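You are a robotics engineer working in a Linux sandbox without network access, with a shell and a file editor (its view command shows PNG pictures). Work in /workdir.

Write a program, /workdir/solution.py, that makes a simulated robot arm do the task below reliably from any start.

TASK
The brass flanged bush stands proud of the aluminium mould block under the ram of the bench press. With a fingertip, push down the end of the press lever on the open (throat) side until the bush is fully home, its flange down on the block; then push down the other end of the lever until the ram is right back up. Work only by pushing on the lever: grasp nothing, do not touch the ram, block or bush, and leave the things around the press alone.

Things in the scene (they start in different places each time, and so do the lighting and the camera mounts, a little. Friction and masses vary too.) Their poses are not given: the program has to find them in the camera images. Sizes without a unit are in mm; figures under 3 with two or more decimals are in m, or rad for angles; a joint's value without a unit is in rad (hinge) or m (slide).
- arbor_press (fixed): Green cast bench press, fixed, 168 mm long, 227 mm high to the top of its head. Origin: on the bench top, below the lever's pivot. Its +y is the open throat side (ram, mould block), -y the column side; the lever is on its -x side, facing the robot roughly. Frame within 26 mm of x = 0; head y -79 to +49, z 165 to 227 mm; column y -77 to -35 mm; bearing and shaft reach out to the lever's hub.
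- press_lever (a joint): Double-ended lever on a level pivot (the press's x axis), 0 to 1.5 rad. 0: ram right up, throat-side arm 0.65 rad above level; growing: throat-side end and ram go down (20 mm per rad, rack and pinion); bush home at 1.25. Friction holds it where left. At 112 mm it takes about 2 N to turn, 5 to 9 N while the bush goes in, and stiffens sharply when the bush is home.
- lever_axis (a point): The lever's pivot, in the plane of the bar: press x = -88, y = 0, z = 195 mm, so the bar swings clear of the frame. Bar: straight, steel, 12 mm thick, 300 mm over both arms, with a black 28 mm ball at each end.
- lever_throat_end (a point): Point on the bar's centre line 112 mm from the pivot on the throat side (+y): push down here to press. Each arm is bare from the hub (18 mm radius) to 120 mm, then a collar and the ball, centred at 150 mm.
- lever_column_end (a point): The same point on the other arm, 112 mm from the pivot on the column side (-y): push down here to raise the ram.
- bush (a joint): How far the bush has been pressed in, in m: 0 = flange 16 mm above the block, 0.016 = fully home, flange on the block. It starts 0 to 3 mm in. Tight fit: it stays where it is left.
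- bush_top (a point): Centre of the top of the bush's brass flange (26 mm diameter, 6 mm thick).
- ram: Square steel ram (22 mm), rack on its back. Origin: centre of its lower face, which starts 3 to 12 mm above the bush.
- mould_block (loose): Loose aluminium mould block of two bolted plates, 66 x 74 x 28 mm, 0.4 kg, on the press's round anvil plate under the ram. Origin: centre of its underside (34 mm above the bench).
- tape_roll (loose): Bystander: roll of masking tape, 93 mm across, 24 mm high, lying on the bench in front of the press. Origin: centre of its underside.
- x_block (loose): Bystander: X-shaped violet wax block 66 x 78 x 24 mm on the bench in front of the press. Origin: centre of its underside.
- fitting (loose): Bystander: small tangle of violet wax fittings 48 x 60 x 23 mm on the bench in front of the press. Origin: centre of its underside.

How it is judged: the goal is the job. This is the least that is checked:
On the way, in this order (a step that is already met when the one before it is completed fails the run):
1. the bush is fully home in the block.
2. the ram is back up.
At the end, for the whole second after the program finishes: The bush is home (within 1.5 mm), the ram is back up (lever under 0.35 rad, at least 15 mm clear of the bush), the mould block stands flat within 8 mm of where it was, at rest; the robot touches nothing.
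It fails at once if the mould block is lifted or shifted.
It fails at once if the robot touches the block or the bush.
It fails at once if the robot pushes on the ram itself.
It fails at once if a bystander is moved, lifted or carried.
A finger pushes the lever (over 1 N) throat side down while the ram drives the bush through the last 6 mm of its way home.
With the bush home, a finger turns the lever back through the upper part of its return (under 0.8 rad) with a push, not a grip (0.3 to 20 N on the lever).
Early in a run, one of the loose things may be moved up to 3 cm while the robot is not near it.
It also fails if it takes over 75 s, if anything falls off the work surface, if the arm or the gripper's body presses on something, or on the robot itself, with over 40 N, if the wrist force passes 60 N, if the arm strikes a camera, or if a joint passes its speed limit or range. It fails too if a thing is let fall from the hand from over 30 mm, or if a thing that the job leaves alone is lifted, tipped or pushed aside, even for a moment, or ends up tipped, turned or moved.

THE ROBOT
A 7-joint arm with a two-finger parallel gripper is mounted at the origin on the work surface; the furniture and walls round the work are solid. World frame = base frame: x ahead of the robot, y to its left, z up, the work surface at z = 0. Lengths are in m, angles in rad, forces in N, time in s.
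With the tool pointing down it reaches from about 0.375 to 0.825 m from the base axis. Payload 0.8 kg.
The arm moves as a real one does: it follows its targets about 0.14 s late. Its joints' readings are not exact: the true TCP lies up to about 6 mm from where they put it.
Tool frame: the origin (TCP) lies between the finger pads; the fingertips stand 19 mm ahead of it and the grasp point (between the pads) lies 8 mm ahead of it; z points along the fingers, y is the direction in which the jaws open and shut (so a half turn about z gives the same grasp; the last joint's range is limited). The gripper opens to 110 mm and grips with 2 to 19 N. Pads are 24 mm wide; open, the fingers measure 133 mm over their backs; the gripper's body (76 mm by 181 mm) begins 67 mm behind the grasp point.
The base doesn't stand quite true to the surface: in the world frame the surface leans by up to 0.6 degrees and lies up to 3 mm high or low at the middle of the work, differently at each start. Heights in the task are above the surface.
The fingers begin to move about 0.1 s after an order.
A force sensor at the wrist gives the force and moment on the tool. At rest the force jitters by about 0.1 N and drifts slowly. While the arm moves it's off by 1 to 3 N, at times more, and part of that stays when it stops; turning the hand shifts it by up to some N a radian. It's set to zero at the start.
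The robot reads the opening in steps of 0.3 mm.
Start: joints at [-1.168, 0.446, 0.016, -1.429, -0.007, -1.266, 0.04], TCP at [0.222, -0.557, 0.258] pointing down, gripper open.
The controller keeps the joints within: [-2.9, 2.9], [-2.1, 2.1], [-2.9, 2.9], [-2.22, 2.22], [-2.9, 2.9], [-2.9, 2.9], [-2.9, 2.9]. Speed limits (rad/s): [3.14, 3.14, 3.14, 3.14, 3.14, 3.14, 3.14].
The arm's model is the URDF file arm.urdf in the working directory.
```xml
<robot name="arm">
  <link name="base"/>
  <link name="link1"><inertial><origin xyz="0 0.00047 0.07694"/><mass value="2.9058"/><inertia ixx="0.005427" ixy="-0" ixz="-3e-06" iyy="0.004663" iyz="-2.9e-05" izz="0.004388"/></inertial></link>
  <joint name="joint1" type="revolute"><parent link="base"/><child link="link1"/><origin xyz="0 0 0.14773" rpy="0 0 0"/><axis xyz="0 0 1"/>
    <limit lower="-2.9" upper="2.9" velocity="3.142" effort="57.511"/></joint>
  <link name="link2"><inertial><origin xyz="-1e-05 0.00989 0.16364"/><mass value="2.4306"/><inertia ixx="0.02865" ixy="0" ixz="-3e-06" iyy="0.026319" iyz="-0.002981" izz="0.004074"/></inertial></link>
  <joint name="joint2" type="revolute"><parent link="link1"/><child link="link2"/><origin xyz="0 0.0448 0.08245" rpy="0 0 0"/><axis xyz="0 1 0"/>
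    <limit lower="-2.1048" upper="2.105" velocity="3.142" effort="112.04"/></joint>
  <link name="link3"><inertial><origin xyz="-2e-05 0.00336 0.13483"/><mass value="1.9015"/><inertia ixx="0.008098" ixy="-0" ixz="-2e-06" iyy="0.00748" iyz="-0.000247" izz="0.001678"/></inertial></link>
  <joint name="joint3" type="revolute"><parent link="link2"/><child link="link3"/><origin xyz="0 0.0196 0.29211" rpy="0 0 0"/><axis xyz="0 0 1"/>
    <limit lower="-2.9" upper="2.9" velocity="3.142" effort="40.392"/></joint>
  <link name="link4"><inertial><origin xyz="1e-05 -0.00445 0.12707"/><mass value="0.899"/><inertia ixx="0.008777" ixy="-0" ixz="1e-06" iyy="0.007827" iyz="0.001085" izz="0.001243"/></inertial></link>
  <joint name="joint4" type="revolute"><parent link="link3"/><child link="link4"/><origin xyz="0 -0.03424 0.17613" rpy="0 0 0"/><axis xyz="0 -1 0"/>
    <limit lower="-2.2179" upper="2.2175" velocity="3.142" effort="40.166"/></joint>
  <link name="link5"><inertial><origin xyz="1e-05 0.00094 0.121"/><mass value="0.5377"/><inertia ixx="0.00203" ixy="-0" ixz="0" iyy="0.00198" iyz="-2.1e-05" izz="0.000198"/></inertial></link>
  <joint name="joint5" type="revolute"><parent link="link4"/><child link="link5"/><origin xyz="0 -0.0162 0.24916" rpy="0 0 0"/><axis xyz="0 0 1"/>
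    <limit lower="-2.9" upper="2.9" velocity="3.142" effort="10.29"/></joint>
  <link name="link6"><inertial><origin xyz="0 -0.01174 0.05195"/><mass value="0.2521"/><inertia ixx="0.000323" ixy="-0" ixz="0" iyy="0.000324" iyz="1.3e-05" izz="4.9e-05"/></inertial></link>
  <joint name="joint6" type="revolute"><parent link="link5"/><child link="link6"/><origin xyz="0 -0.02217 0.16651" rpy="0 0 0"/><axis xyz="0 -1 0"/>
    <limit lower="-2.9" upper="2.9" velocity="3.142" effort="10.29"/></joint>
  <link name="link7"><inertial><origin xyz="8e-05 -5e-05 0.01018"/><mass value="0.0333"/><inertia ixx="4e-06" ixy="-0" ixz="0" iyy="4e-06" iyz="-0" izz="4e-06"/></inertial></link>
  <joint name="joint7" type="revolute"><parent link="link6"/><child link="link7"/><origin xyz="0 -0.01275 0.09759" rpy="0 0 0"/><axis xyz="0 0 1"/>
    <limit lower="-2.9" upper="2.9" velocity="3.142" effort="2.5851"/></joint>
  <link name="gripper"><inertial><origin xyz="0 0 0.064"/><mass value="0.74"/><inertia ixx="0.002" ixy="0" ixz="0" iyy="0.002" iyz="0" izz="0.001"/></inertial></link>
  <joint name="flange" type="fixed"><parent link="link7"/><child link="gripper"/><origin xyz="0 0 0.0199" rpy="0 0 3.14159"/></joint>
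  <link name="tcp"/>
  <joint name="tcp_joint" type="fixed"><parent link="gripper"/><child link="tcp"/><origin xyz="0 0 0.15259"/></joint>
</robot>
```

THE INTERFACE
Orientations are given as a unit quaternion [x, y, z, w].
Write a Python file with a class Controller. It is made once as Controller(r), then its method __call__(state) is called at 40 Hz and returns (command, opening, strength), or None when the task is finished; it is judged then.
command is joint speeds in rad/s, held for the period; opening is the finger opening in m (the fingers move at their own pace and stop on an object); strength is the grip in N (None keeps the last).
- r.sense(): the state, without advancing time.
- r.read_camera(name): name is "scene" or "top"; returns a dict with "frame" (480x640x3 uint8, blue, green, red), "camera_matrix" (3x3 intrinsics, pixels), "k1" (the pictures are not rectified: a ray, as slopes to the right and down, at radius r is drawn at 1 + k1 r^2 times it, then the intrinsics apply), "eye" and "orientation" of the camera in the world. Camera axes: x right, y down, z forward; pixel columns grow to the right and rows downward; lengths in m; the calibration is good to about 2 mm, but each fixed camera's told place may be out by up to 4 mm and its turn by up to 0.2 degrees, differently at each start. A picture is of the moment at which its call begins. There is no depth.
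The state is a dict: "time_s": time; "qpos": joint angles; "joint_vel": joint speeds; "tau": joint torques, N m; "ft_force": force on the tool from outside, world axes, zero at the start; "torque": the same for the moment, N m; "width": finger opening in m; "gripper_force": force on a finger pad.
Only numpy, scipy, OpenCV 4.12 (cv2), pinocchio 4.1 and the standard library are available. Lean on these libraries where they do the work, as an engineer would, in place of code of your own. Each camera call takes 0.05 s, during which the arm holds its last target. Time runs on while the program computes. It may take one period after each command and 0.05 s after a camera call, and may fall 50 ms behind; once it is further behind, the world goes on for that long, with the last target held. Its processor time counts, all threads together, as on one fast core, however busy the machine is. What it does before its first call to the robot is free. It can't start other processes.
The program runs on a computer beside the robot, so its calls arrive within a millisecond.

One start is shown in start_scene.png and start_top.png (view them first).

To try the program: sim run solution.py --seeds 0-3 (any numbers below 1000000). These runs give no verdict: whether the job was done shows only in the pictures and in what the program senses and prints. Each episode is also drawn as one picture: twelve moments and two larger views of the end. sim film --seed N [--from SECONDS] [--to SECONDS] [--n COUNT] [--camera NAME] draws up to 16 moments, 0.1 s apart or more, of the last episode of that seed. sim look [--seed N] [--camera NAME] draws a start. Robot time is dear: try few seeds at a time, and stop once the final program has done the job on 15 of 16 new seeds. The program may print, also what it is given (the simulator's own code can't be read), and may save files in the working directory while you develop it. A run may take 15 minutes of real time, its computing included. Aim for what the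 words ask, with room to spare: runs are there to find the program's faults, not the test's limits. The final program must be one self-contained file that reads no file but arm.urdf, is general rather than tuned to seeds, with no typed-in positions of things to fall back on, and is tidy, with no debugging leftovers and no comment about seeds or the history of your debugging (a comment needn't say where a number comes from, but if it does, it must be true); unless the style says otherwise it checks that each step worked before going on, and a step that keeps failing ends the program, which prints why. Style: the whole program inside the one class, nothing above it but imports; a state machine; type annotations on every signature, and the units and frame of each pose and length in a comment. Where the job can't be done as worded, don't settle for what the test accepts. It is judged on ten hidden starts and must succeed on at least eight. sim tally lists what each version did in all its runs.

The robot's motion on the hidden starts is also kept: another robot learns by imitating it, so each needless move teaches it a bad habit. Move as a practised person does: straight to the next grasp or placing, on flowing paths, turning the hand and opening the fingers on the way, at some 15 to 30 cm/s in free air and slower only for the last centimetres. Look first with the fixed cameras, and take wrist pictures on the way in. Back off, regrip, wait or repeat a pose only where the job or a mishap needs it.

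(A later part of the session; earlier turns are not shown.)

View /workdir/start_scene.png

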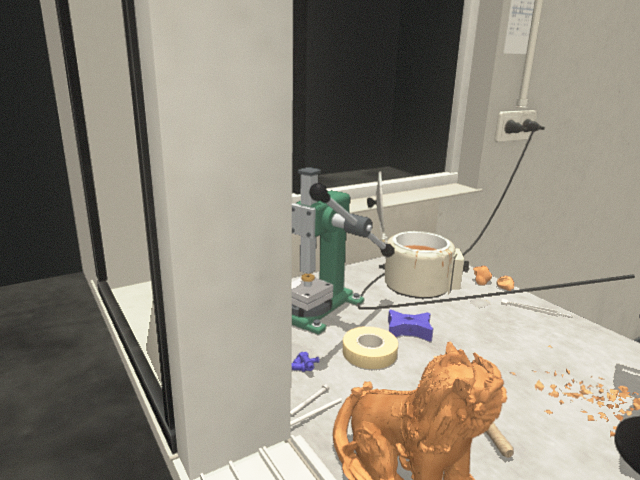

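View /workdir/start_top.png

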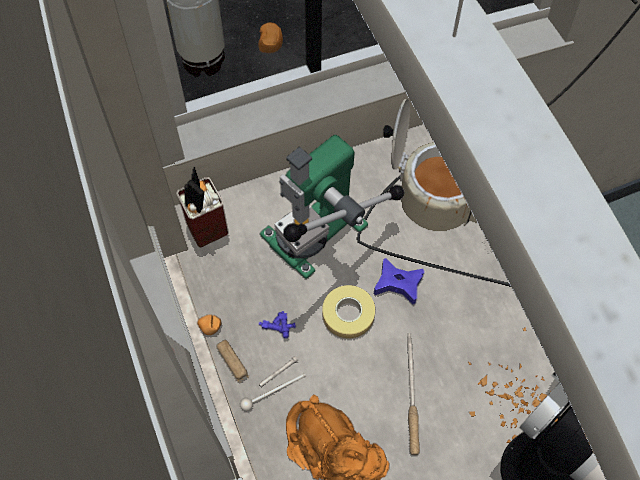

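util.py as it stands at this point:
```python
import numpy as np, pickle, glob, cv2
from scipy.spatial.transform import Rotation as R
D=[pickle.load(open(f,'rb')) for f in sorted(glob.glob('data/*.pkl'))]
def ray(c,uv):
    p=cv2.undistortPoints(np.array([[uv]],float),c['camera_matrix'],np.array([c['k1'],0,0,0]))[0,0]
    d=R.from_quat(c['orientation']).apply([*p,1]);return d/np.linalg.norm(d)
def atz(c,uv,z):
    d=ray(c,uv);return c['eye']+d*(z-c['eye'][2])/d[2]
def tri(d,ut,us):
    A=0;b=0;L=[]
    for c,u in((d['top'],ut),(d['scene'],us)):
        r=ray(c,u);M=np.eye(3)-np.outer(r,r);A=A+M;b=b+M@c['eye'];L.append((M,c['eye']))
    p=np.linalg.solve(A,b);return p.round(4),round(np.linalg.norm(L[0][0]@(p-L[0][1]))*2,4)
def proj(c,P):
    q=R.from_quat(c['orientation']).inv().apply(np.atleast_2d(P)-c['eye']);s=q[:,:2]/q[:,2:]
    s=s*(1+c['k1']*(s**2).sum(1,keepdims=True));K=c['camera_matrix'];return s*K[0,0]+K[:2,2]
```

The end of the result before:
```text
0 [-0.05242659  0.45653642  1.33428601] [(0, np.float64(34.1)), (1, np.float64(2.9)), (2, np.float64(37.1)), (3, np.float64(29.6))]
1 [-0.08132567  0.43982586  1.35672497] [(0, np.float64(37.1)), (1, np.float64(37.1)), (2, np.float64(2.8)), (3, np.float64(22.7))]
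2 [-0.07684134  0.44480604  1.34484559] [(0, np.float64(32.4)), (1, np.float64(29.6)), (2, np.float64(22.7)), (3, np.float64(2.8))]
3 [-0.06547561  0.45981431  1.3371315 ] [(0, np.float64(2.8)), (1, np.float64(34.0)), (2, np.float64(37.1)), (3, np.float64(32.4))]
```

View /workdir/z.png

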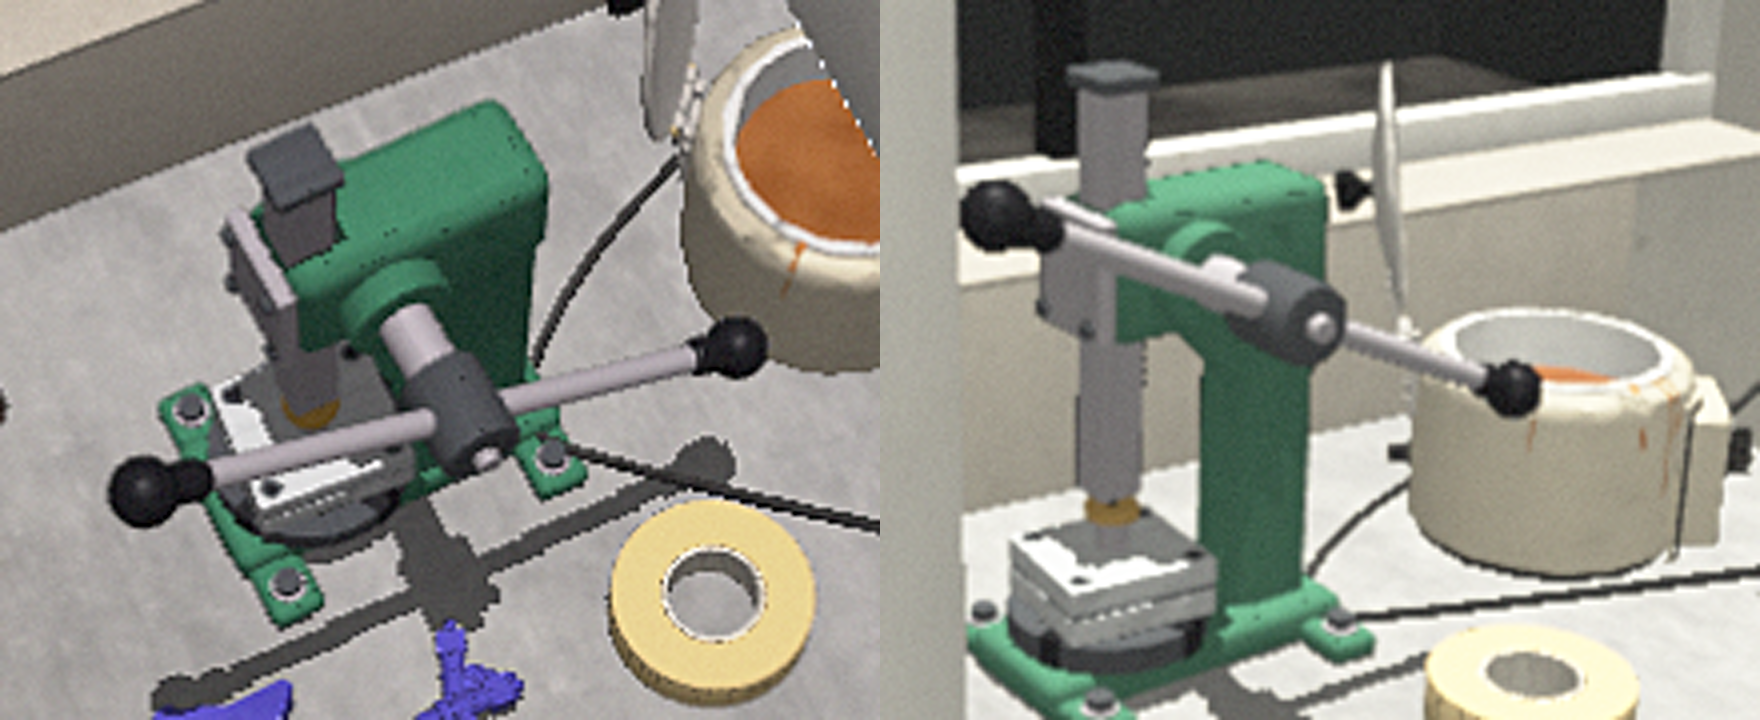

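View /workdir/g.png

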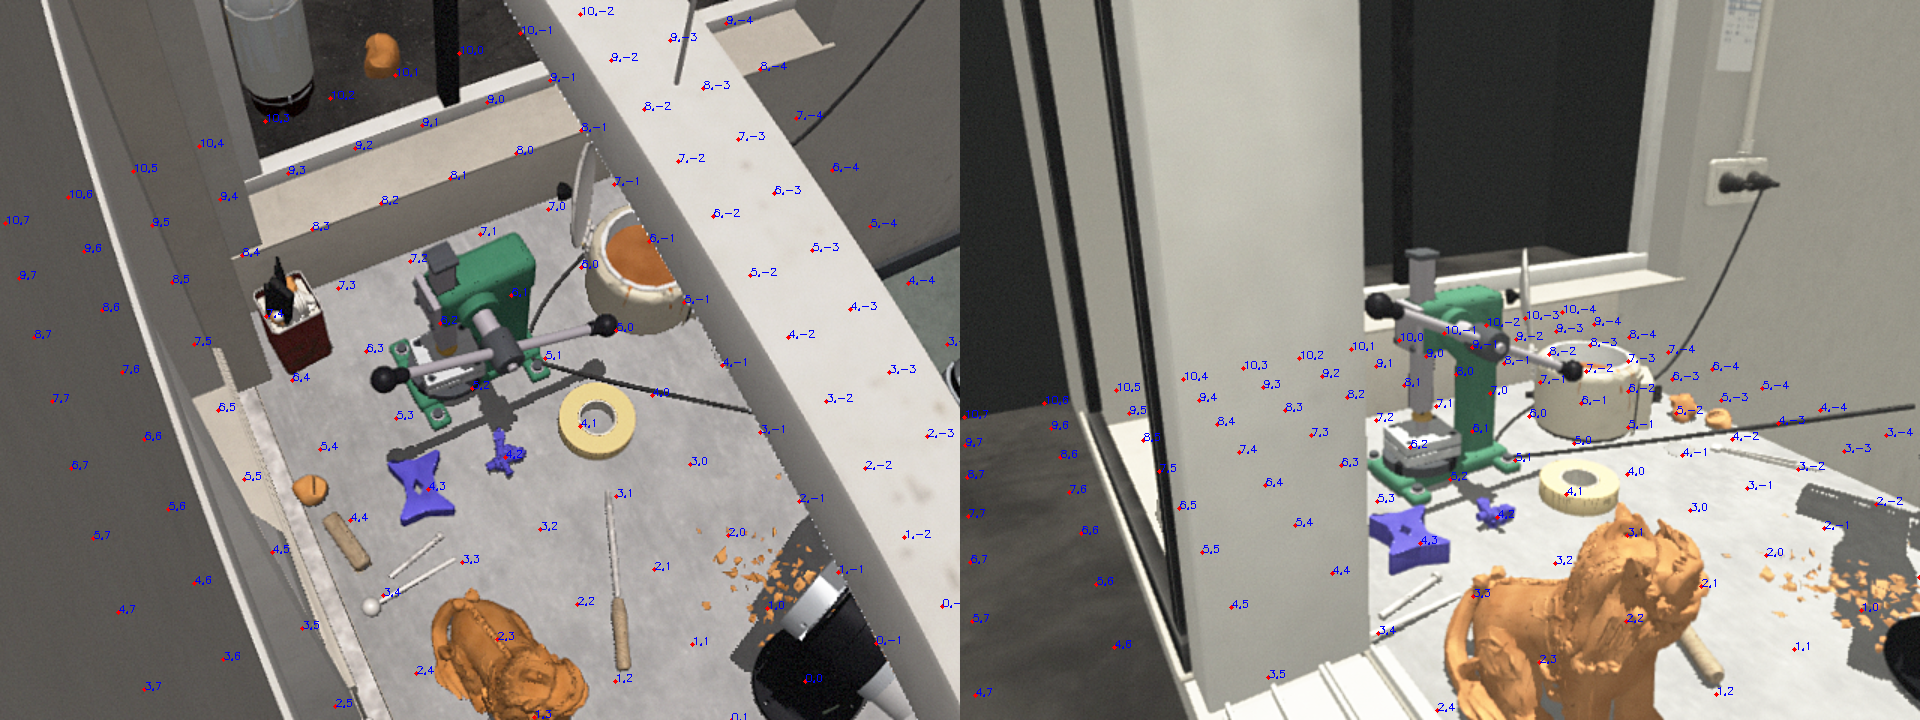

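```bash
cd /workdir; python -c "
from util import *
d=D[2]
T=lambda x,y:(220+(x+.5)/4-.5,130+(y+.5)/4-.5); S=lambda x,y:(250+(x-880+.5)/4-.5,150+(y+.5)/4-.5)
pts=dict(tb=((143,491),(995,215)),cb=((738,347),(1514,389)),nub=((487,459),(1321,324)),ramtop=((295,160),(1113,70)),knob=((622,-8),(1350,190)),boltR=((553,452),(1341,618)),boltL=((287,580),(1100,698)),boltB=((189,407),(984,606)),bush=((311,410),(1112,510)))
o={k:tri(d,T(*a),S(*b)) for k,(a,b) in pts.items()}
tb,cb=o['tb'][0],o['cb'][0];c=(tb+cb)/2;v=tb-cb;print(c,np.linalg.norm(v),np.arcsin(v[2]/.3));yaw=np.arctan2(-v[0],v[1]);print(yaw)
for k in o: print(k,o[k],(R.from_euler('z',-yaw).apply(o[k][0]-c)+[-.088,0,.195]).round(4))
print('lid top',[atz(d['scene'],S(1387,62),z).round(3) for z in (.2,.23,.26)])
print('lion',tri(d,(555/1.5,690/1.5),((1650-960)/1.5,530/1.5)))
# lamp: its wire's foot seen from several mounts
for d in D:
    cv2.imwrite('l%d.png'%[id(x) for x in D].index(id(d)),d['top']['frame'])
ims=[cv2.resize(d['top']['frame'][0:100,400:500],None,fx=4,fy=4) for d in D];cv2.imwrite('z.png',np.hstack(ims))
import pinocchio as pin
m=pin.buildModelFromUrdf('arm.urdf');dd=m.createData();q=D[0]['state']['qpos'];pin.framesForwardKinematics(m,dd,q)
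print(dd.oMf[m.getFrameId('tcp')]);print([x.translation.round(3) for x in dd.oMi])
"
```

View /workdir/z.png

```text
[0.44715 0.1885  0.19265] 0.3009907972015091 0.42940878270571975
0.06907004104012938
tb (array([0.4377, 0.3251, 0.2551]), np.float64(0.0034)) [-0.088   0.1369  0.2574]
cb (array([0.4566, 0.0519, 0.1302]), np.float64(0.0034)) [-0.088  -0.1369  0.1326]
nub (array([0.4239, 0.1874, 0.1944]), np.float64(0.0032)) [-0.1113  0.0005  0.1968]
ramtop (array([0.5337, 0.2208, 0.2805]), np.float64(0.0029)) [0.0006 0.0262 0.2829]
knob (array([0.6087, 0.0366, 0.1865]), np.float64(0.0023)) [ 0.0627 -0.1627  0.1889]
boltR (array([0.4933, 0.1172, 0.0134]), np.float64(0.0031)) [-0.0469 -0.0743  0.0158]
boltL (array([0.4831, 0.2552, 0.0148]), np.float64(0.0032)) [-0.0475  0.0641  0.0172]
boltB (array([0.5806, 0.263 , 0.0186]), np.float64(0.0031)) [0.0503 0.0651 0.021 ]
bush (array([0.5272, 0.2233, 0.0803]), np.float64(0.0045)) [-0.0057  0.0292  0.0827]
lid top [array([ 0.811, -0.14 ,  0.2  ]), array([ 0.693, -0.047,  0.23 ]), array([0.575, 0.045, 0.26 ])]
lion (array([0.0978, 0.2941, 0.1818]), np.float64(0.0127))
  R =
    0.369765    -0.929125 -0.000372125
   -0.929124    -0.369766   0.00142354
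 -0.00146025 -0.000180627    -0.999999
  p =  0.221816 -0.557162  0.256772

[array([0., 0., 0.]), array([0.   , 0.   , 0.148]), array([0.041, 0.018, 0.23 ]), array([ 0.109, -0.091,  0.494]), array([ 0.107, -0.175,  0.652]), array([ 0.189, -0.398,  0.577]), array([ 0.234, -0.552,  0.527]), array([ 0.222, -0.557,  0.429])]
```

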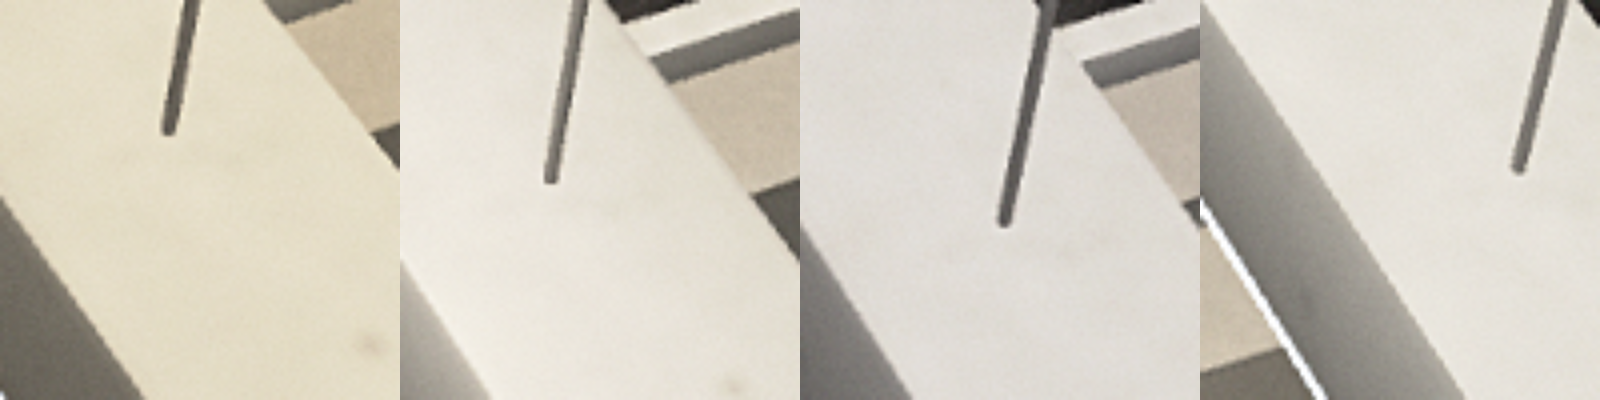

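```bash
cd /workdir; python -c "
from util import *
uv=[(168,131),(551-400,180),(1004-800,223),(1519-1200,170)]
A=0;b=0
for d,(x,y) in zip(D,uv):
    r=ray(d['top'],(400+x/4,y/4));M=np.eye(3)-np.outer(r,r);A=A+M;b=b+M@d['top']['eye']
p=np.linalg.solve(A,b);print(p)
for z in (p[2],p[2]-.05): print([atz(D[2]['top'],u,z).round(2) for u in ((335,0),(635,478),(450,0),(639,260))])
"
```

```text
[0.2068136  0.22704245 0.93780698]
[array([0.27, 0.28, 0.94]), array([-0.09,  0.27,  0.94]), array([0.24, 0.2 , 0.94]), array([0.02, 0.2 , 0.94])]
[array([0.31, 0.26, 0.89]), array([-0.09,  0.24,  0.89]), array([0.28, 0.17, 0.89]), array([0.03, 0.17, 0.89])]
```

```bash
cd /workdir; for s in $(seq 24 59); do for c in top scene; do p=$(sim look --seed $s --camera $c | awk '{print $2}'); cp $p looks/${c}_$s.png; done; done
cat > reg.py <<'E'
from util import *
ref=D[3];sift=cv2.SIFT_create(contrastThreshold=.015);out=[]
M={n:np.zeros((480,640),np.uint8) for n in('top','scene')}
M['top'][335:480,180:540]=255;M['top'][160:260,170:230]=255;M['top'][140:220,400:440]=255
M['scene'][215:300,375:540]=255;M['scene'][380:440,270:340]=255;M['scene'][290:440,500:600]=255
cl=cv2.createCLAHE(2);g=lambda im:cl.apply(cv2.cvtColor(im,6))
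F={n:sift.detectAndCompute(g(ref[n]['frame']),M[n]) for n in M}
for s in range(60):
    d={}
    for n in M:
        im=cv2.imread(f'looks/{n}_{s}.png');k,de=sift.detectAndCompute(g(im),None)
        ms=[a for a,b in cv2.BFMatcher().knnMatch(F[n][1],de,k=2) if a.distance<.75*b.distance]
        c0=dict(ref[n],orientation=[0,0,0,1])
        A=np.array([ray(ref[n],F[n][0][m.queryIdx].pt) for m in ms]);B=np.array([ray(c0,k[m.trainIdx].pt) for m in ms])
        e=R.from_quat(ref[n]['orientation']).apply(B)-A;ok=np.linalg.norm(e-np.median(e,0),axis=1)<.02
        r,_=R.align_vectors(A[ok],B[ok]);d[n]=dict(ref[n],frame=im,orientation=r.as_quat())
        if ok.sum()<10:print(s,n,ok.sum())
    out.append(d)
pickle.dump(out,open('looks.pkl','wb'))
E
python reg.py
cat > solution.py <<'E'
from collections import deque
from typing import Any, Callable, Optional

import cv2
import numpy as np
import pinocchio as pin
from scipy.interpolate import BPoly
from scipy.ndimage import map_coordinates
from scipy.optimize import least_squares
from scipy.spatial.transform import Rotation, Slerp


class Controller:
    """Presses the bush home and raises the ram again by pushing on the lever with shut fingers.

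    States: look -> reach -> push (throat side) -> reach -> push (column side) -> leave -> done.
    A push that goes wrong leads through withdraw back to look, a limited number of times.

    Units are m, rad, s and N, and positions are in the world frame, unless a comment says otherwise.
    The pivot frame has the press's axes and its origin at the lever's pivot.
    A lever pose is [pivot x, y, z (m, world), press yaw (rad, about world z), lever angle (rad)].
    """

    # The press.
    THROAT, COLUMN = 1, -1      # the lever's arms, as signs of y in the pivot frame
    PIVOT_HEIGHT = 0.195        # m above the bench
    LEVEL_ANGLE = 0.65          # rad, lever angle at which the bar is level
    HOME_ANGLE = 1.25           # rad, lever angle with the bush home
    BAR_RADIUS = 0.006          # m
    BARE_REACH = 0.120          # m along the bar from the pivot to a collar
    BALL_REACH = 0.150          # m along the bar from the pivot to a ball's centre
    BALL_RADIUS = 0.014         # m
    FRAME_X = 0.088             # m, pivot frame: middle plane of the green casting

    # ---------------------------------------------------------------- vision

    @staticmethod
    def project(view: dict, points: np.ndarray) -> np.ndarray:
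        """Pixels (column, row) of points (m, world)."""
        local = (points - view["eye"]) @ view["rotation"]
        slopes = local[..., :2] / local[..., 2:]
        slopes *= 1 + view["k1"] * (slopes[..., :1] ** 2 + slopes[..., 1:] ** 2)
        return slopes * np.diag(view["camera_matrix"])[:2] + view["camera_matrix"][:2, 2]

    @staticmethod
    def back_project(view: dict, pixel: np.ndarray, heights: np.ndarray) -> np.ndarray:
        """Points (m, world) at which a pixel's ray has the given heights (m, world z)."""
        slopes = cv2.undistortPoints(np.array([[pixel]], float), view["camera_matrix"],
                                     np.array([view["k1"], 0, 0, 0]))[0, 0]
        ray = view["rotation"] @ np.append(slopes, 1)
        return view["eye"] + np.outer((heights - view["eye"][2]) / ray[2], ray)

    def lever_axes(self, poses: np.ndarray) -> tuple[np.ndarray, np.ndarray, np.ndarray]:
        """Unit vectors (world) of lever poses: the press's x and y, and the bar's throat arm."""
        yaw, rise = poses[..., 3], self.LEVEL_ANGLE - poses[..., 4:]
        x_axis = np.stack([np.cos(yaw), np.sin(yaw), np.zeros_like(yaw)], -1)
        y_axis = np.stack([-np.sin(yaw), np.cos(yaw), np.zeros_like(yaw)], -1)
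        return x_axis, y_axis, np.cos(rise) * y_axis + np.sin(rise) * np.array([0, 0, 1])

    @staticmethod
    def prepare(picture: dict) -> dict:
        """A camera's picture with its brightness and its 0..1 maps of black, green and steel."""
        colour = cv2.GaussianBlur(picture["frame"].astype(np.float32), (0, 0), 0.6)
        blue, green, red = cv2.split(colour)
        value = np.maximum(np.maximum(blue, red), green)
        value /= np.percentile(value[::4, ::4], 80)
        is_green = np.clip(((green - np.maximum(blue, red)) / (green + 10) - 0.06) / 0.08, 0, 1)
        is_black = np.clip((0.36 - value) / 0.14, 0, 1) * (1 - is_green)
        return {**picture, "rotation": Rotation.from_quat(picture["orientation"]).as_matrix(),
                "colour": colour, "value": value, "green": is_green, "black": is_black,
                "steel": (1 - is_green) * (1 - is_black)}

    def ball_candidates(self, view: dict) -> np.ndarray:
        """Pixels of the best ball-sized dark spots near the green casting."""
        count, _, stats, centres = cv2.connectedComponentsWithStats((view["green"] > 0.8).astype(np.uint8))
        if count < 2:
            return np.empty((0, 2))
        centre = centres[1 + np.argmax(stats[1:, cv2.CC_STAT_AREA])]
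        casting = self.back_project(view, centre, np.array([self.PIVOT_HEIGHT]))[0]  # m, world
        scale = view["camera_matrix"][0, 0] / np.linalg.norm(casting - view["eye"])  # pixels per m
        radius = self.BALL_RADIUS * scale  # pixels
        spots = (cv2.GaussianBlur(view["black"], (0, 0), 0.55 * radius)
                 - cv2.GaussianBlur(view["black"], (0, 0), 0.9 * radius))
        rows, columns = np.nonzero((spots == cv2.dilate(spots, np.ones((7, 7)))) & (spots > 0.1))
        pixels = np.column_stack([columns, rows])[np.argsort(-spots[rows, columns])]
        return pixels[np.linalg.norm(pixels - centre, axis=1) < (self.BALL_REACH + self.FRAME_X) * scale][:6]

    def agreement(self, views: list[dict], poses: np.ndarray) -> np.ndarray:
        """How well (0..1) the press's colours are where each lever pose puts them, per view."""
        # Sample points: m from the pivot along the press's x, y and z and along the bar.
        ball = [(x, 0, 0, side * (self.BALL_REACH + s)) for side in (1, -1)
                for x, s in ((0.008, 0), (-0.008, 0), (0, 0.008), (0, -0.008), (0, -0.022))]
        bar = [(0, 0, 0, side * s) for side in (1, -1) for s in (0.035, 0.06, 0.085, 0.108)]
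        head = [(self.FRAME_X + x, y, 0.028, 0) for x in (-0.016, 0.016) for y in (-0.068, -0.035, -0.005)]
        column = [(self.FRAME_X - 0.02, -0.06, z, 0) for z in (-0.02, -0.06)]
        x_axis, y_axis, along = self.lever_axes(poses)
        basis = np.stack([x_axis, y_axis, np.cross(x_axis, y_axis), along], 1)
        scores = np.zeros((len(views), len(poses)))
        for colour, samples in (("black", ball), ("steel", bar), ("green", head + column)):
            points = poses[:, None, :3] + np.array(samples) @ basis  # m, world
            for score, view in zip(scores, views):
                pixels = self.project(view, points).astype(np.float32)
                score += cv2.remap(view[colour], pixels, None, cv2.INTER_LINEAR).mean(1) / 3
        return scores

    def search_lever(self, views: list[dict]) -> Optional[np.ndarray]:
        """Rough lever pose: tries each dark spot of the first view as the column-side ball."""
        yaw, angle = (grid.ravel() for grid in np.meshgrid(np.arange(-1.2, 1.2, 0.03), np.arange(0, 1.35, 0.04)))
        poses = np.column_stack([np.zeros((len(yaw), 3)), yaw, angle])
        arm = self.BALL_REACH * self.lever_axes(poses)[2]  # m, world: from that ball to the pivot
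        best, best_score = None, 0.0
        for pixel in self.ball_candidates(views[0]):
            poses[:, :3] = self.back_project(views[0], pixel, self.PIVOT_HEIGHT - arm[:, 2]) + arm
            scores = np.array([1.0, 0.4]) @ self.agreement(views, poses)
            if scores.max() > best_score:
                best, best_score = poses[scores.argmax()].copy(), scores.max()
        return best

    def outline(self, view: dict, pose: np.ndarray) -> tuple[np.ndarray, np.ndarray, np.ndarray]:
        """The lever's outline in a view: points (m, world), outward normals (world), which are on a ball."""
        along = self.lever_axes(pose)[2]
        turn = np.linspace(-2.0, 2.0, 17)[:, None]       # rad round a ball, leaving out the collar
        reach = np.linspace(0.035, 0.105, 8)[:, None]    # m along the bare bar from the pivot
        points, normals, on_ball = [], [], []
        for side in (1, -1):
            centre = pose[:3] + side * self.BALL_REACH * along
            sight = (centre - view["eye"]) / np.linalg.norm(centre - view["eye"])
            outward = side * (along - (along @ sight) * sight)
            outward /= np.linalg.norm(outward)
            across = pin.skew(sight) @ outward
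            rim = np.cos(turn) * outward + np.sin(turn) * across
            points.append(centre + self.BALL_RADIUS * rim)
            normals.append(rim)
            for normal in (across, -across):
                points.append(pose[:3] + side * reach * along + self.BAR_RADIUS * normal)
                normals.append(np.ones_like(reach) * normal)
            on_ball += [True] * len(turn) + [False] * 2 * len(reach)
        return np.vstack(points), np.vstack(normals), np.array(on_ball)

    def find_edges(self, view: dict, pose: np.ndarray, span: float) -> tuple[np.ndarray, np.ndarray, np.ndarray]:
        """Edges within span (pixels) of the outline: their pixels, picture normals and 0..1 weights."""
        points, normals, on_ball = self.outline(view, pose)
        pixels = self.project(view, points)
        normals = self.project(view, points + 0.001 * normals) - pixels
        normals /= np.linalg.norm(normals, axis=1, keepdims=True)
        steps = np.arange(-span - 0.5, span + 0.51, 0.125)  # pixels
        lines = pixels[:, None] + steps[:, None] * normals[:, None]
        profiles = map_coordinates(view["value"], [lines[..., 1], lines[..., 0]], order=1, mode="nearest")
        rise = profiles[:, 8:] - profiles[:, :-8]  # brightness gained outwards over one pixel
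        inner = profiles[:, :-8]
        strength = np.where(on_ball[:, None], rise / (inner + 0.15) / 2, np.abs(rise))
        peak = strength.argmax(1)
        weights = np.clip((strength.max(1) - 0.03) / 0.1, 0, 1) * (peak > 0) * (peak < rise.shape[1] - 1)
        return pixels + steps[peak + 4, None] * normals, normals, weights

    def refine_lever(self, views: list[dict], pose: np.ndarray) -> tuple[np.ndarray, np.ndarray]:
        """Fits the lever pose to the edges; also gives the share of the outline matched in each view.

        Each camera gets a small shift of its own (m, world) for the error of its told pose.
        """
        def seen_by(unknowns: np.ndarray, index: int) -> np.ndarray:
            return unknowns[:5] + np.append(unknowns[5 + 3 * index:8 + 3 * index], [0, 0])

        def misfit(unknowns: np.ndarray, index: int) -> np.ndarray:
            pixels, normals, _ = edges[index]
            points = self.outline(views[index], seen_by(unknowns, index))[0]
            return ((self.project(views[index], points) - pixels) * normals).sum(1)

        def residuals(unknowns: np.ndarray) -> np.ndarray:
            errors = np.concatenate([misfit(unknowns, i) for i in range(len(views))]) / 0.5
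            softened = np.sign(errors) * np.sqrt(np.log1p(errors ** 2))
            return np.concatenate([softened * np.concatenate([edge[2] for edge in edges]),
                                   unknowns[5:] / 0.003, [(unknowns[2] - self.PIVOT_HEIGHT) / 0.002]])

        fit = np.append(pose, np.zeros(3 * len(views)))
        for span in (5.0, 3.0, 2.0):  # pixels
            edges = [self.find_edges(view, seen_by(fit, i), span) for i, view in enumerate(views)]
            fit = least_squares(residuals, fit, x_scale="jac", ftol=1e-3, max_nfev=10).x
        self.dbg = [seen_by(fit, i) for i in range(2)]
        matched = [np.mean((np.abs(misfit(fit, i)) < 1) & (edge[2] > 0)) for i, edge in enumerate(edges)]
        return fit[:5], np.array(matched)
E
cat > tv.py <<'E'
from util import *
import time,sys
from solution import Controller
c=Controller.__new__(Controller);L=pickle.load(open('looks.pkl','rb'));tiles=[];P=[]
for i,d in enumerate(L+D):
    t=time.process_time();v=[c.prepare(d[n]) for n in('top','scene')];p0=c.search_lever(v);t1=time.process_time();p,m=c.refine_lever(v,p0);t2=time.process_time()
    dbg=getattr(c,'dbg',[p,p]);P.append(p)
    print(i,p.round(3),((p-p0)*1000).round(),m.round(2),c.agreement(v,p[None]).ravel().round(2),((dbg[0]-dbg[1])[:3]*1000).round(),'%.2f %.2f'%(t1-t,t2-t1))
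    row=[]
    for vv,pp in zip(v,dbg):
        u=c.project(vv,pp[None,:3])[0].astype(int)-[105,60];im=cv2.resize(vv['frame'][u[1]:u[1]+120,u[0]:u[0]+210],None,fx=1.5,fy=1.5)
        for q in c.project(vv,c.outline(vv,pp)[0]):
            x,y=((q-u+.5)*1.5).astype(int)
            if 0<=y<180 and 0<=x<315: im[y,x]=(0,0,255)
        row.append(im)
    tiles.append(np.hstack(row))
np.save('poses.npy',P);pickle.dump(tiles,open('tiles.pkl','wb'))
E
OMP_NUM_THREADS=1 OPENBLAS_NUM_THREADS=1 python tv.py
```

```text
0 [ 0.487  0.227  0.195 -0.389  0.153] [  3.  -2.  -0. -29.  33.] [0.88 0.61] [1.   0.71] [ 2.  5. -2.] 0.14 0.11
1 [0.478 0.225 0.196 0.358 0.166] [ -0.  -0.   1. -32.   6.] [0.82 0.38] [1.   0.65] [4. 8. 0.] 0.13 0.12
2 [ 0.465  0.226  0.192 -0.32   0.084] [ 2. -5. -3. 10.  4.] [0.73 0.52] [0.98 0.78] [ 3.  3. -5.] 0.10 0.10
3 [0.447 0.187 0.194 0.073 0.216] [-3. -5. -1. 13. 16.] [0.85 0.48] [0.99 0.85] [ 4.  5. -2.] 0.11 0.14
4 [ 0.502  0.249  0.195 -0.348  0.281] [ -2.   2.  -0. -18.  41.] [0.79 0.18] [1.   0.71] [3. 1. 4.] 0.09 0.08
5 [ 0.486  0.259  0.196 -0.15  -0.015] [ -2.  -5.   1.  30. -15.] [0.79 0.17] [0.98 0.57] [ 1.  5. -5.] 0.09 0.14
6 [ 0.471  0.213  0.195 -0.091  0.194] [ 0. -7.  0. -1. -6.] [0.73 0.35] [0.83 0.62] [ 2.  4. -2.] 0.09 0.12
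7 [ 0.48   0.273  0.195 -0.215  0.234] [ -1.   1.   0. -35.  34.] [0.85 0.47] [0.98 0.55] [5. 4. 6.] 0.10 0.12
8 [0.465 0.242 0.194 0.235 0.01 ] [-2.  0. -1. 25. 10.] [0.83 0.32] [0.93 0.5 ] [ 0.  0. -2.] 0.09 0.08
9 [ 0.491  0.183  0.195  0.222 -0.007] [ 0.  1. -0. 12. -7.] [0.77 0.26] [0.93 0.54] [ 1. -1.  3.] 0.10 0.12
10 [ 0.497  0.211  0.193 -0.262  0.108] [  1. -10.  -2.   8. -12.] [0.83 0.53] [0.93 0.68] [ 5.  8. -6.] 0.09 0.10
11 [ 0.464  0.255  0.195 -0.389  0.29 ] [  4.   6.  -0. -29.  50.] [0.86 0.23] [0.97 0.55] [-6. -7.  1.] 0.08 0.12
12 [ 0.492  0.236  0.196 -0.063  0.046] [  1.  -9.   1.  -3. -34.] [0.73 0.53] [0.99 0.76] [ 2.  8. -5.] 0.09 0.14
13 [ 0.493  0.267  0.196 -0.193  0.283] [-5. -6.  1. 17.  3.] [0.88 0.32] [0.9 0.8] [3. 6. 2.] 0.09 0.13
14 [0.491 0.18  0.198 0.278 0.128] [-7.  1.  3.  8.  8.] [0.79 0.58] [0.96 0.6 ] [4. 8. 4.] 0.09 0.16
15 [0.482 0.166 0.195 0.73  1.02 ] [   0.    1.    0.   10. -100.] [0.2  0.11] [0.62 0.64] [5. 7. 0.] 0.09 0.13
16 [ 0.473  0.221  0.195 -0.107 -0.01 ] [  2.  -4.  -0. -17. -10.] [0.7  0.42] [0.98 0.75] [ 2.  4. -0.] 0.09 0.14
17 [0.472 0.162 0.196 0.292 0.193] [  2.   2.   1. -38.  33.] [0.76 0.74] [0.85 0.82] [-1. 10.  4.] 0.10 0.11
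18 [ 0.469  0.263  0.194 -0.314  0.124] [-2. -5. -1. 16.  4.] [0.79 0.45] [0.99 0.7 ] [ 4.  8. -5.] 0.10 0.12
19 [ 0.474  0.285  0.192 -0.34   0.085] [  4.  -6.  -3. -10.   5.] [0.8  0.48] [0.95 0.76] [ 1.  4. -7.] 0.09 0.09
20 [0.456 0.209 0.195 0.031 0.193] [-2. -1. -0.  1. 33.] [0.77 0.41] [0.98 0.73] [ 3.  6. -2.] 0.09 0.13
21 [ 0.488  0.254  0.193 -0.315  0.268] [  1.  -6.  -2.  15. -12.] [0.74 0.24] [0.88 0.66] [6. 4. 1.] 0.09 0.12
22 [0.46  0.183 0.195 0.141 0.006] [-0.  2. -0. -9.  6.] [0.88 0.35] [0.97 0.52] [ 4. -1. -1.] 0.10 0.09
23 [ 0.489  0.258  0.193 -0.313  0.217] [  8.   0.  -2. -73.  57.] [0.68 0.45] [1.   0.69] [3. 3. 0.] 0.10 0.13
24 [0.459 0.208 0.197 0.012 0.211] [ -3.   0.   2. -18.  11.] [0.82 0.56] [1.  0.7] [4. 5. 4.] 0.09 0.09
25 [ 0.454  0.179  0.192 -0.101  0.025] [  4.  -4.  -3. -11.  25.] [0.94 0.59] [0.85 0.92] [ 4.  2. -9.] 0.08 0.08
26 [0.467 0.18  0.196 0.178 0.151] [-7.  1.  1. -2. 31.] [0.73 0.32] [0.89 0.61] [7. 5. 3.] 0.10 0.16
27 [ 0.478  0.216  0.197 -0.115  0.047] [ -1.  -1.   2.   5. -33.] [0.68 0.42] [0.97 0.57] [-2.  0.  0.] 0.09 0.06
28 [ 0.497  0.282  0.194 -0.377  0.154] [ -2.  -2.  -1. -17.  34.] [0.71 0.3 ] [0.99 0.52] [7. 8. 2.] 0.06 0.06
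29 [ 0.448  0.232  0.194 -0.18   0.005] [-0. -4. -1. -0.  5.] [0.79 0.61] [1.   0.79] [ 4.  7. -2.] 0.07 0.06
30 [0.452 0.202 0.195 0.077 0.091] [-5. -3.  0. 17. 11.] [0.77 0.35] [0.94 0.47] [ 7.  6. -2.] 0.09 0.11
31 [ 0.496  0.21   0.194  0.161 -0.017] [ -0.  -4.  -1.  11. -17.] [0.68 0.53] [0.95 0.43] [4. 4. 0.] 0.08 0.08
32 [ 0.502  0.208  0.193 -0.275  0.268] [ 2. -3. -2. -5. 28.] [0.77 0.53] [1.  0.8] [ 1.  5. -9.] 0.08 0.10
33 [ 0.468  0.24   0.194 -0.193  0.07 ] [ -2.  -1.  -1. -13.  30.] [0.82 0.27] [1.   0.55] [6. 7. 1.] 0.08 0.12
34 [ 0.53   0.343  0.194 -1.233  1.08 ] [  6.   0.  -1. -33.   0.] [0.3  0.06] [0.68 0.54] [ 0. -2.  1.] 0.09 0.12
35 [0.453 0.174 0.194 0.476 0.227] [-2. -2. -1. -4. 27.] [0.47 0.44] [0.7  0.71] [ 5.  4. -0.] 0.08 0.13
36 [ 0.457  0.215  0.193 -0.082  0.07 ] [  4.  -3.  -2. -22.  30.] [0.85 0.53] [0.91 0.89] [ 0.  3. -3.] 0.09 0.11
37 [0.48  0.216 0.194 0.177 0.037] [-1. -2. -1. -3. -3.] [0.82 0.47] [0.96 0.31] [5. 4. 4.] 0.09 0.10
38 [0.476 0.189 0.196 0.094 0.146] [  2.   2.   1. -26.  26.] [0.83 0.32] [0.92 0.42] [-2.  0. -1.] 0.09 0.12
39 [ 0.474  0.234  0.192 -0.156  0.289] [  3.  -1.  -3. -36.  49.] [0.85 0.53] [1.   0.67] [ 4.  5. -3.] 0.10 0.11
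40 [ 0.496  0.275  0.195 -0.426  0.304] [-6. -0. -0. 24. 24.] [0.7  0.15] [0.91 0.68] [4. 2. 3.] 0.09 0.12
41 [0.502 0.217 0.192 0.25  0.106] [  5.  -3.  -3. -20.  26.] [0.85 0.53] [0.87 0.71] [ 4.  4. -2.] 0.09 0.10
42 [0.485 0.199 0.196 0.152 0.041] [ -0.   2.   1. -28.  41.] [0.91 0.41] [0.84 0.61] [5. 8. 2.] 0.10 0.10
43 [0.48  0.15  0.196 0.288 0.108] [  1.   0.   1. -12.  28.] [0.8  0.62] [0.94 0.66] [ 1.  9. -4.] 0.10 0.11
44 [0.454 0.162 0.196 0.377 0.195] [ -1.  -2.   1. -13.  -5.] [0.8  0.44] [0.96 0.66] [ 4.  7. -1.] 0.10 0.10
45 [0.479 0.2   0.195 0.245 0.118] [  3.   1.  -0. -25.  -2.] [0.86 0.26] [0.94 0.37] [ 1.  1. -1.] 0.08 0.09
46 [0.499 0.165 0.193 0.088 0.147] [ 1. -4. -2. -2. 27.] [0.77 0.52] [0.98 0.65] [ 3.  8. -8.] 0.09 0.07
47 [ 0.49   0.269  0.195 -0.323  0.164] [ -1.  -3.   0. -23.   4.] [0.74 0.33] [1.  0.7] [5. 5. 5.] 0.07 0.07
48 [0.462 0.211 0.196 0.175 0.196] [-3. -3.  1. 25. -4.] [0.7 0.3] [0.98 0.64] [ 0.  3. -2.] 0.07 0.07
49 [0.465 0.218 0.194 0.099 0.136] [-1.  0. -1.  9. 16.] [0.86 0.24] [0.89 0.69] [ 1. -1.  1.] 0.07 0.07
50 [0.49  0.212 0.192 0.382 0.117] [ 0. -4. -3. -8. -3.] [0.74 0.53] [0.96 0.49] [7. 5. 1.] 0.07 0.07
51 [ 0.496  0.217  0.195 -0.217  0.116] [-7. -5. -0. 23. -4.] [0.86 0.44] [0.95 0.64] [7. 8. 2.] 0.07 0.07
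52 [ 0.484  0.253  0.194 -0.38   0.055] [  1.  -5.  -1. -20.  15.] [0.77 0.36] [1.   0.76] [ 4.  8. -4.] 0.07 0.07
53 [ 0.495  0.276  0.195 -0.118  0.165] [ 0. -0.  0.  2.  5.] [0.73 0.15] [0.99 0.69] [-0.  1. -1.] 0.08 0.07
54 [ 0.524  0.349  0.196 -1.219  1.301] [ -4.  -4.   1. -19.  61.] [0.26 0.08] [0.61 0.61] [ 3.  6. -1.] 0.08 0.10
55 [ 0.492  0.267  0.195 -0.215 -0.002] [-4. -4. -0. 25. -2.] [0.76 0.17] [1.  0.5] [ 4.  5. -0.] 0.07 0.08
56 [0.482 0.152 0.194 0.198 0.151] [  3.  -2.  -1. -42.  31.] [0.79 0.73] [0.97 0.69] [-0. 15.  6.] 0.09 0.06
57 [ 0.478  0.226  0.198 -0.119  0.068] [ -7.  -2.   3.  31. -12.] [0.76 0.59] [0.99 0.76] [4. 7. 1.] 0.07 0.09
58 [ 0.459  0.271  0.194 -0.213  0.141] [-2. -4. -1. -3. 21.] [0.77 0.17] [0.82 0.65] [5. 3. 6.] 0.08 0.08
59 [ 0.476  0.253  0.193 -0.095  0.021] [ 1. -2. -2. -5. 21.] [0.83 0.5 ] [0.99 0.71] [ 2.  4. -4.] 0.07 0.06
60 [0.477 0.233 0.194 0.357 0.154] [ 3. -1. -1. -3. -6.] [0.83 0.53] [0.93 0.69] [-1.  1. -4.] 0.07 0.04
61 [ 0.465  0.229  0.193 -0.324  0.073] [ 0. -1. -2.  6. -7.] [0.88 0.53] [0.96 0.63] [ 1. -1.  3.] 0.07 0.06
62 [0.451 0.187 0.193 0.074 0.218] [ 3. -3. -2. 14. 18.] [0.91 0.68] [0.98 0.9 ] [-6. -0. -2.] 0.07 0.05
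63 [ 0.487  0.227  0.195 -0.389  0.153] [  3.  -2.  -0. -29.  33.] [0.88 0.61] [1.   0.71] [ 2.  5. -2.] 0.07 0.06
```

```bash
cd /workdir; python -c "
from util import *
from solution import Controller
c=Controller.__new__(Controller);L=pickle.load(open('looks.pkl','rb'));P=np.load('poses.npy')
for i in list(range(0,60,3))+[17,34,35,37,58]:
  o=[]
  for n in('top','scene'):
    v=c.prepare(L[i][n]);val=v['colour'].max(2);al=c.lever_axes(P[i])[2]
    u=c.project(v,P[i,:3]+np.array([[-.15],[.15],[-.08]])*al).astype(int)
    o.append((np.percentile(val,[.2,1,80]).round(),[int(np.median(val[y-k:y+k+1,x-k:x+k+1])) for (x,y),k in zip(u,(4,4,1))]))
  print(i,o)
cv2.imwrite('z.png',np.vstack([np.hstack([L[i][n]['frame'][80:400,120:540] for i in (15,34,35,54)]) for n in('top','scene')]))
"
```

View /workdir/z.png

```text
0 [(array([ 14.,  20., 190.]), [32, 32, 183]), (array([ 37.,  40., 208.]), [66, 183, 149])]
3 [(array([ 11.,  17., 192.]), [37, 37, 176]), (array([ 24.,  28., 196.]), [42, 44, 126])]
6 [(array([ 18.,  27., 176.]), [52, 47, 170]), (array([ 23.,  28., 201.]), [63, 188, 152])]
9 [(array([  8.,  16., 207.]), [27, 29, 142]), (array([ 17.,  22., 172.]), [75, 156, 142])]
12 [(array([  8.,  15., 200.]), [28, 31, 192]), (array([ 18.,  23., 156.]), [26, 146, 109])]
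15 [(array([ 26.,  35., 214.]), [51, 211, 200]), (array([ 18.,  22., 179.]), [35, 96, 182])]
18 [(array([ 10.,  16., 186.]), [28, 28, 153]), (array([ 26.,  31., 209.]), [69, 195, 137])]
21 [(array([ 10.,  25., 196.]), [51, 51, 178]), (array([ 18.,  22., 149.]), [35, 139, 179])]
24 [(array([  6.,  13., 203.]), [28, 32, 170]), (array([ 17.,  21., 164.]), [25, 147, 141])]
27 [(array([  7.,  12., 182.]), [27, 27, 165]), (array([ 20.,  25., 184.]), [62, 176, 129])]
30 [(array([ 10.,  18., 176.]), [30, 42, 181]), (array([ 21.,  27., 195.]), [38, 158, 215])]
33 [(array([  9.,  19., 203.]), [32, 30, 192]), (array([ 29.,  33., 183.]), [63, 175, 136])]
36 [(array([  9.,  18., 204.]), [55, 50, 179]), (array([ 19.,  24., 197.]), [28, 37, 130])]
39 [(array([  9.,  17., 201.]), [35, 35, 205]), (array([ 21.,  26., 195.]), [70, 175, 205])]
42 [(array([ 29.,  38., 191.]), [53, 52, 128]), (array([ 17.,  23., 191.]), [33, 166, 108])]
45 [(array([ 12.,  19., 180.]), [23, 26, 96]), (array([ 27.,  31., 209.]), [131, 70, 171])]
48 [(array([  9.,  15., 214.]), [29, 31, 212]), (array([ 19.,  24., 163.]), [54, 146, 117])]
51 [(array([  7.,  13., 194.]), [28, 24, 162]), (array([ 30.,  32., 189.]), [56, 172, 137])]
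54 [(array([ 10.,  17., 192.]), [60, 124, 155]), (array([ 15.,  21., 191.]), [32, 181, 172])]
57 [(array([  8.,  16., 174.]), [28, 25, 154]), (array([ 21.,  25., 198.]), [30, 182, 126])]
17 [(array([ 19.,  28., 176.]), [48, 48, 150]), (array([ 26.,  29., 218.]), [37, 35, 139])]
34 [(array([ 32.,  39., 201.]), [70, 44, 156]), (array([ 30.,  32., 181.]), [136, 174, 116])]
35 [(array([ 28.,  36., 187.]), [57, 115, 176]), (array([ 15.,  23., 201.]), [78, 24, 111])]
37 [(array([  8.,  14., 185.]), [25, 27, 136]), (array([ 26.,  34., 206.]), [80, 69, 169])]
58 [(array([ 24.,  31., 165.]), [53, 46, 159]), (array([ 17.,  23., 197.]), [40, 193, 207])]
```

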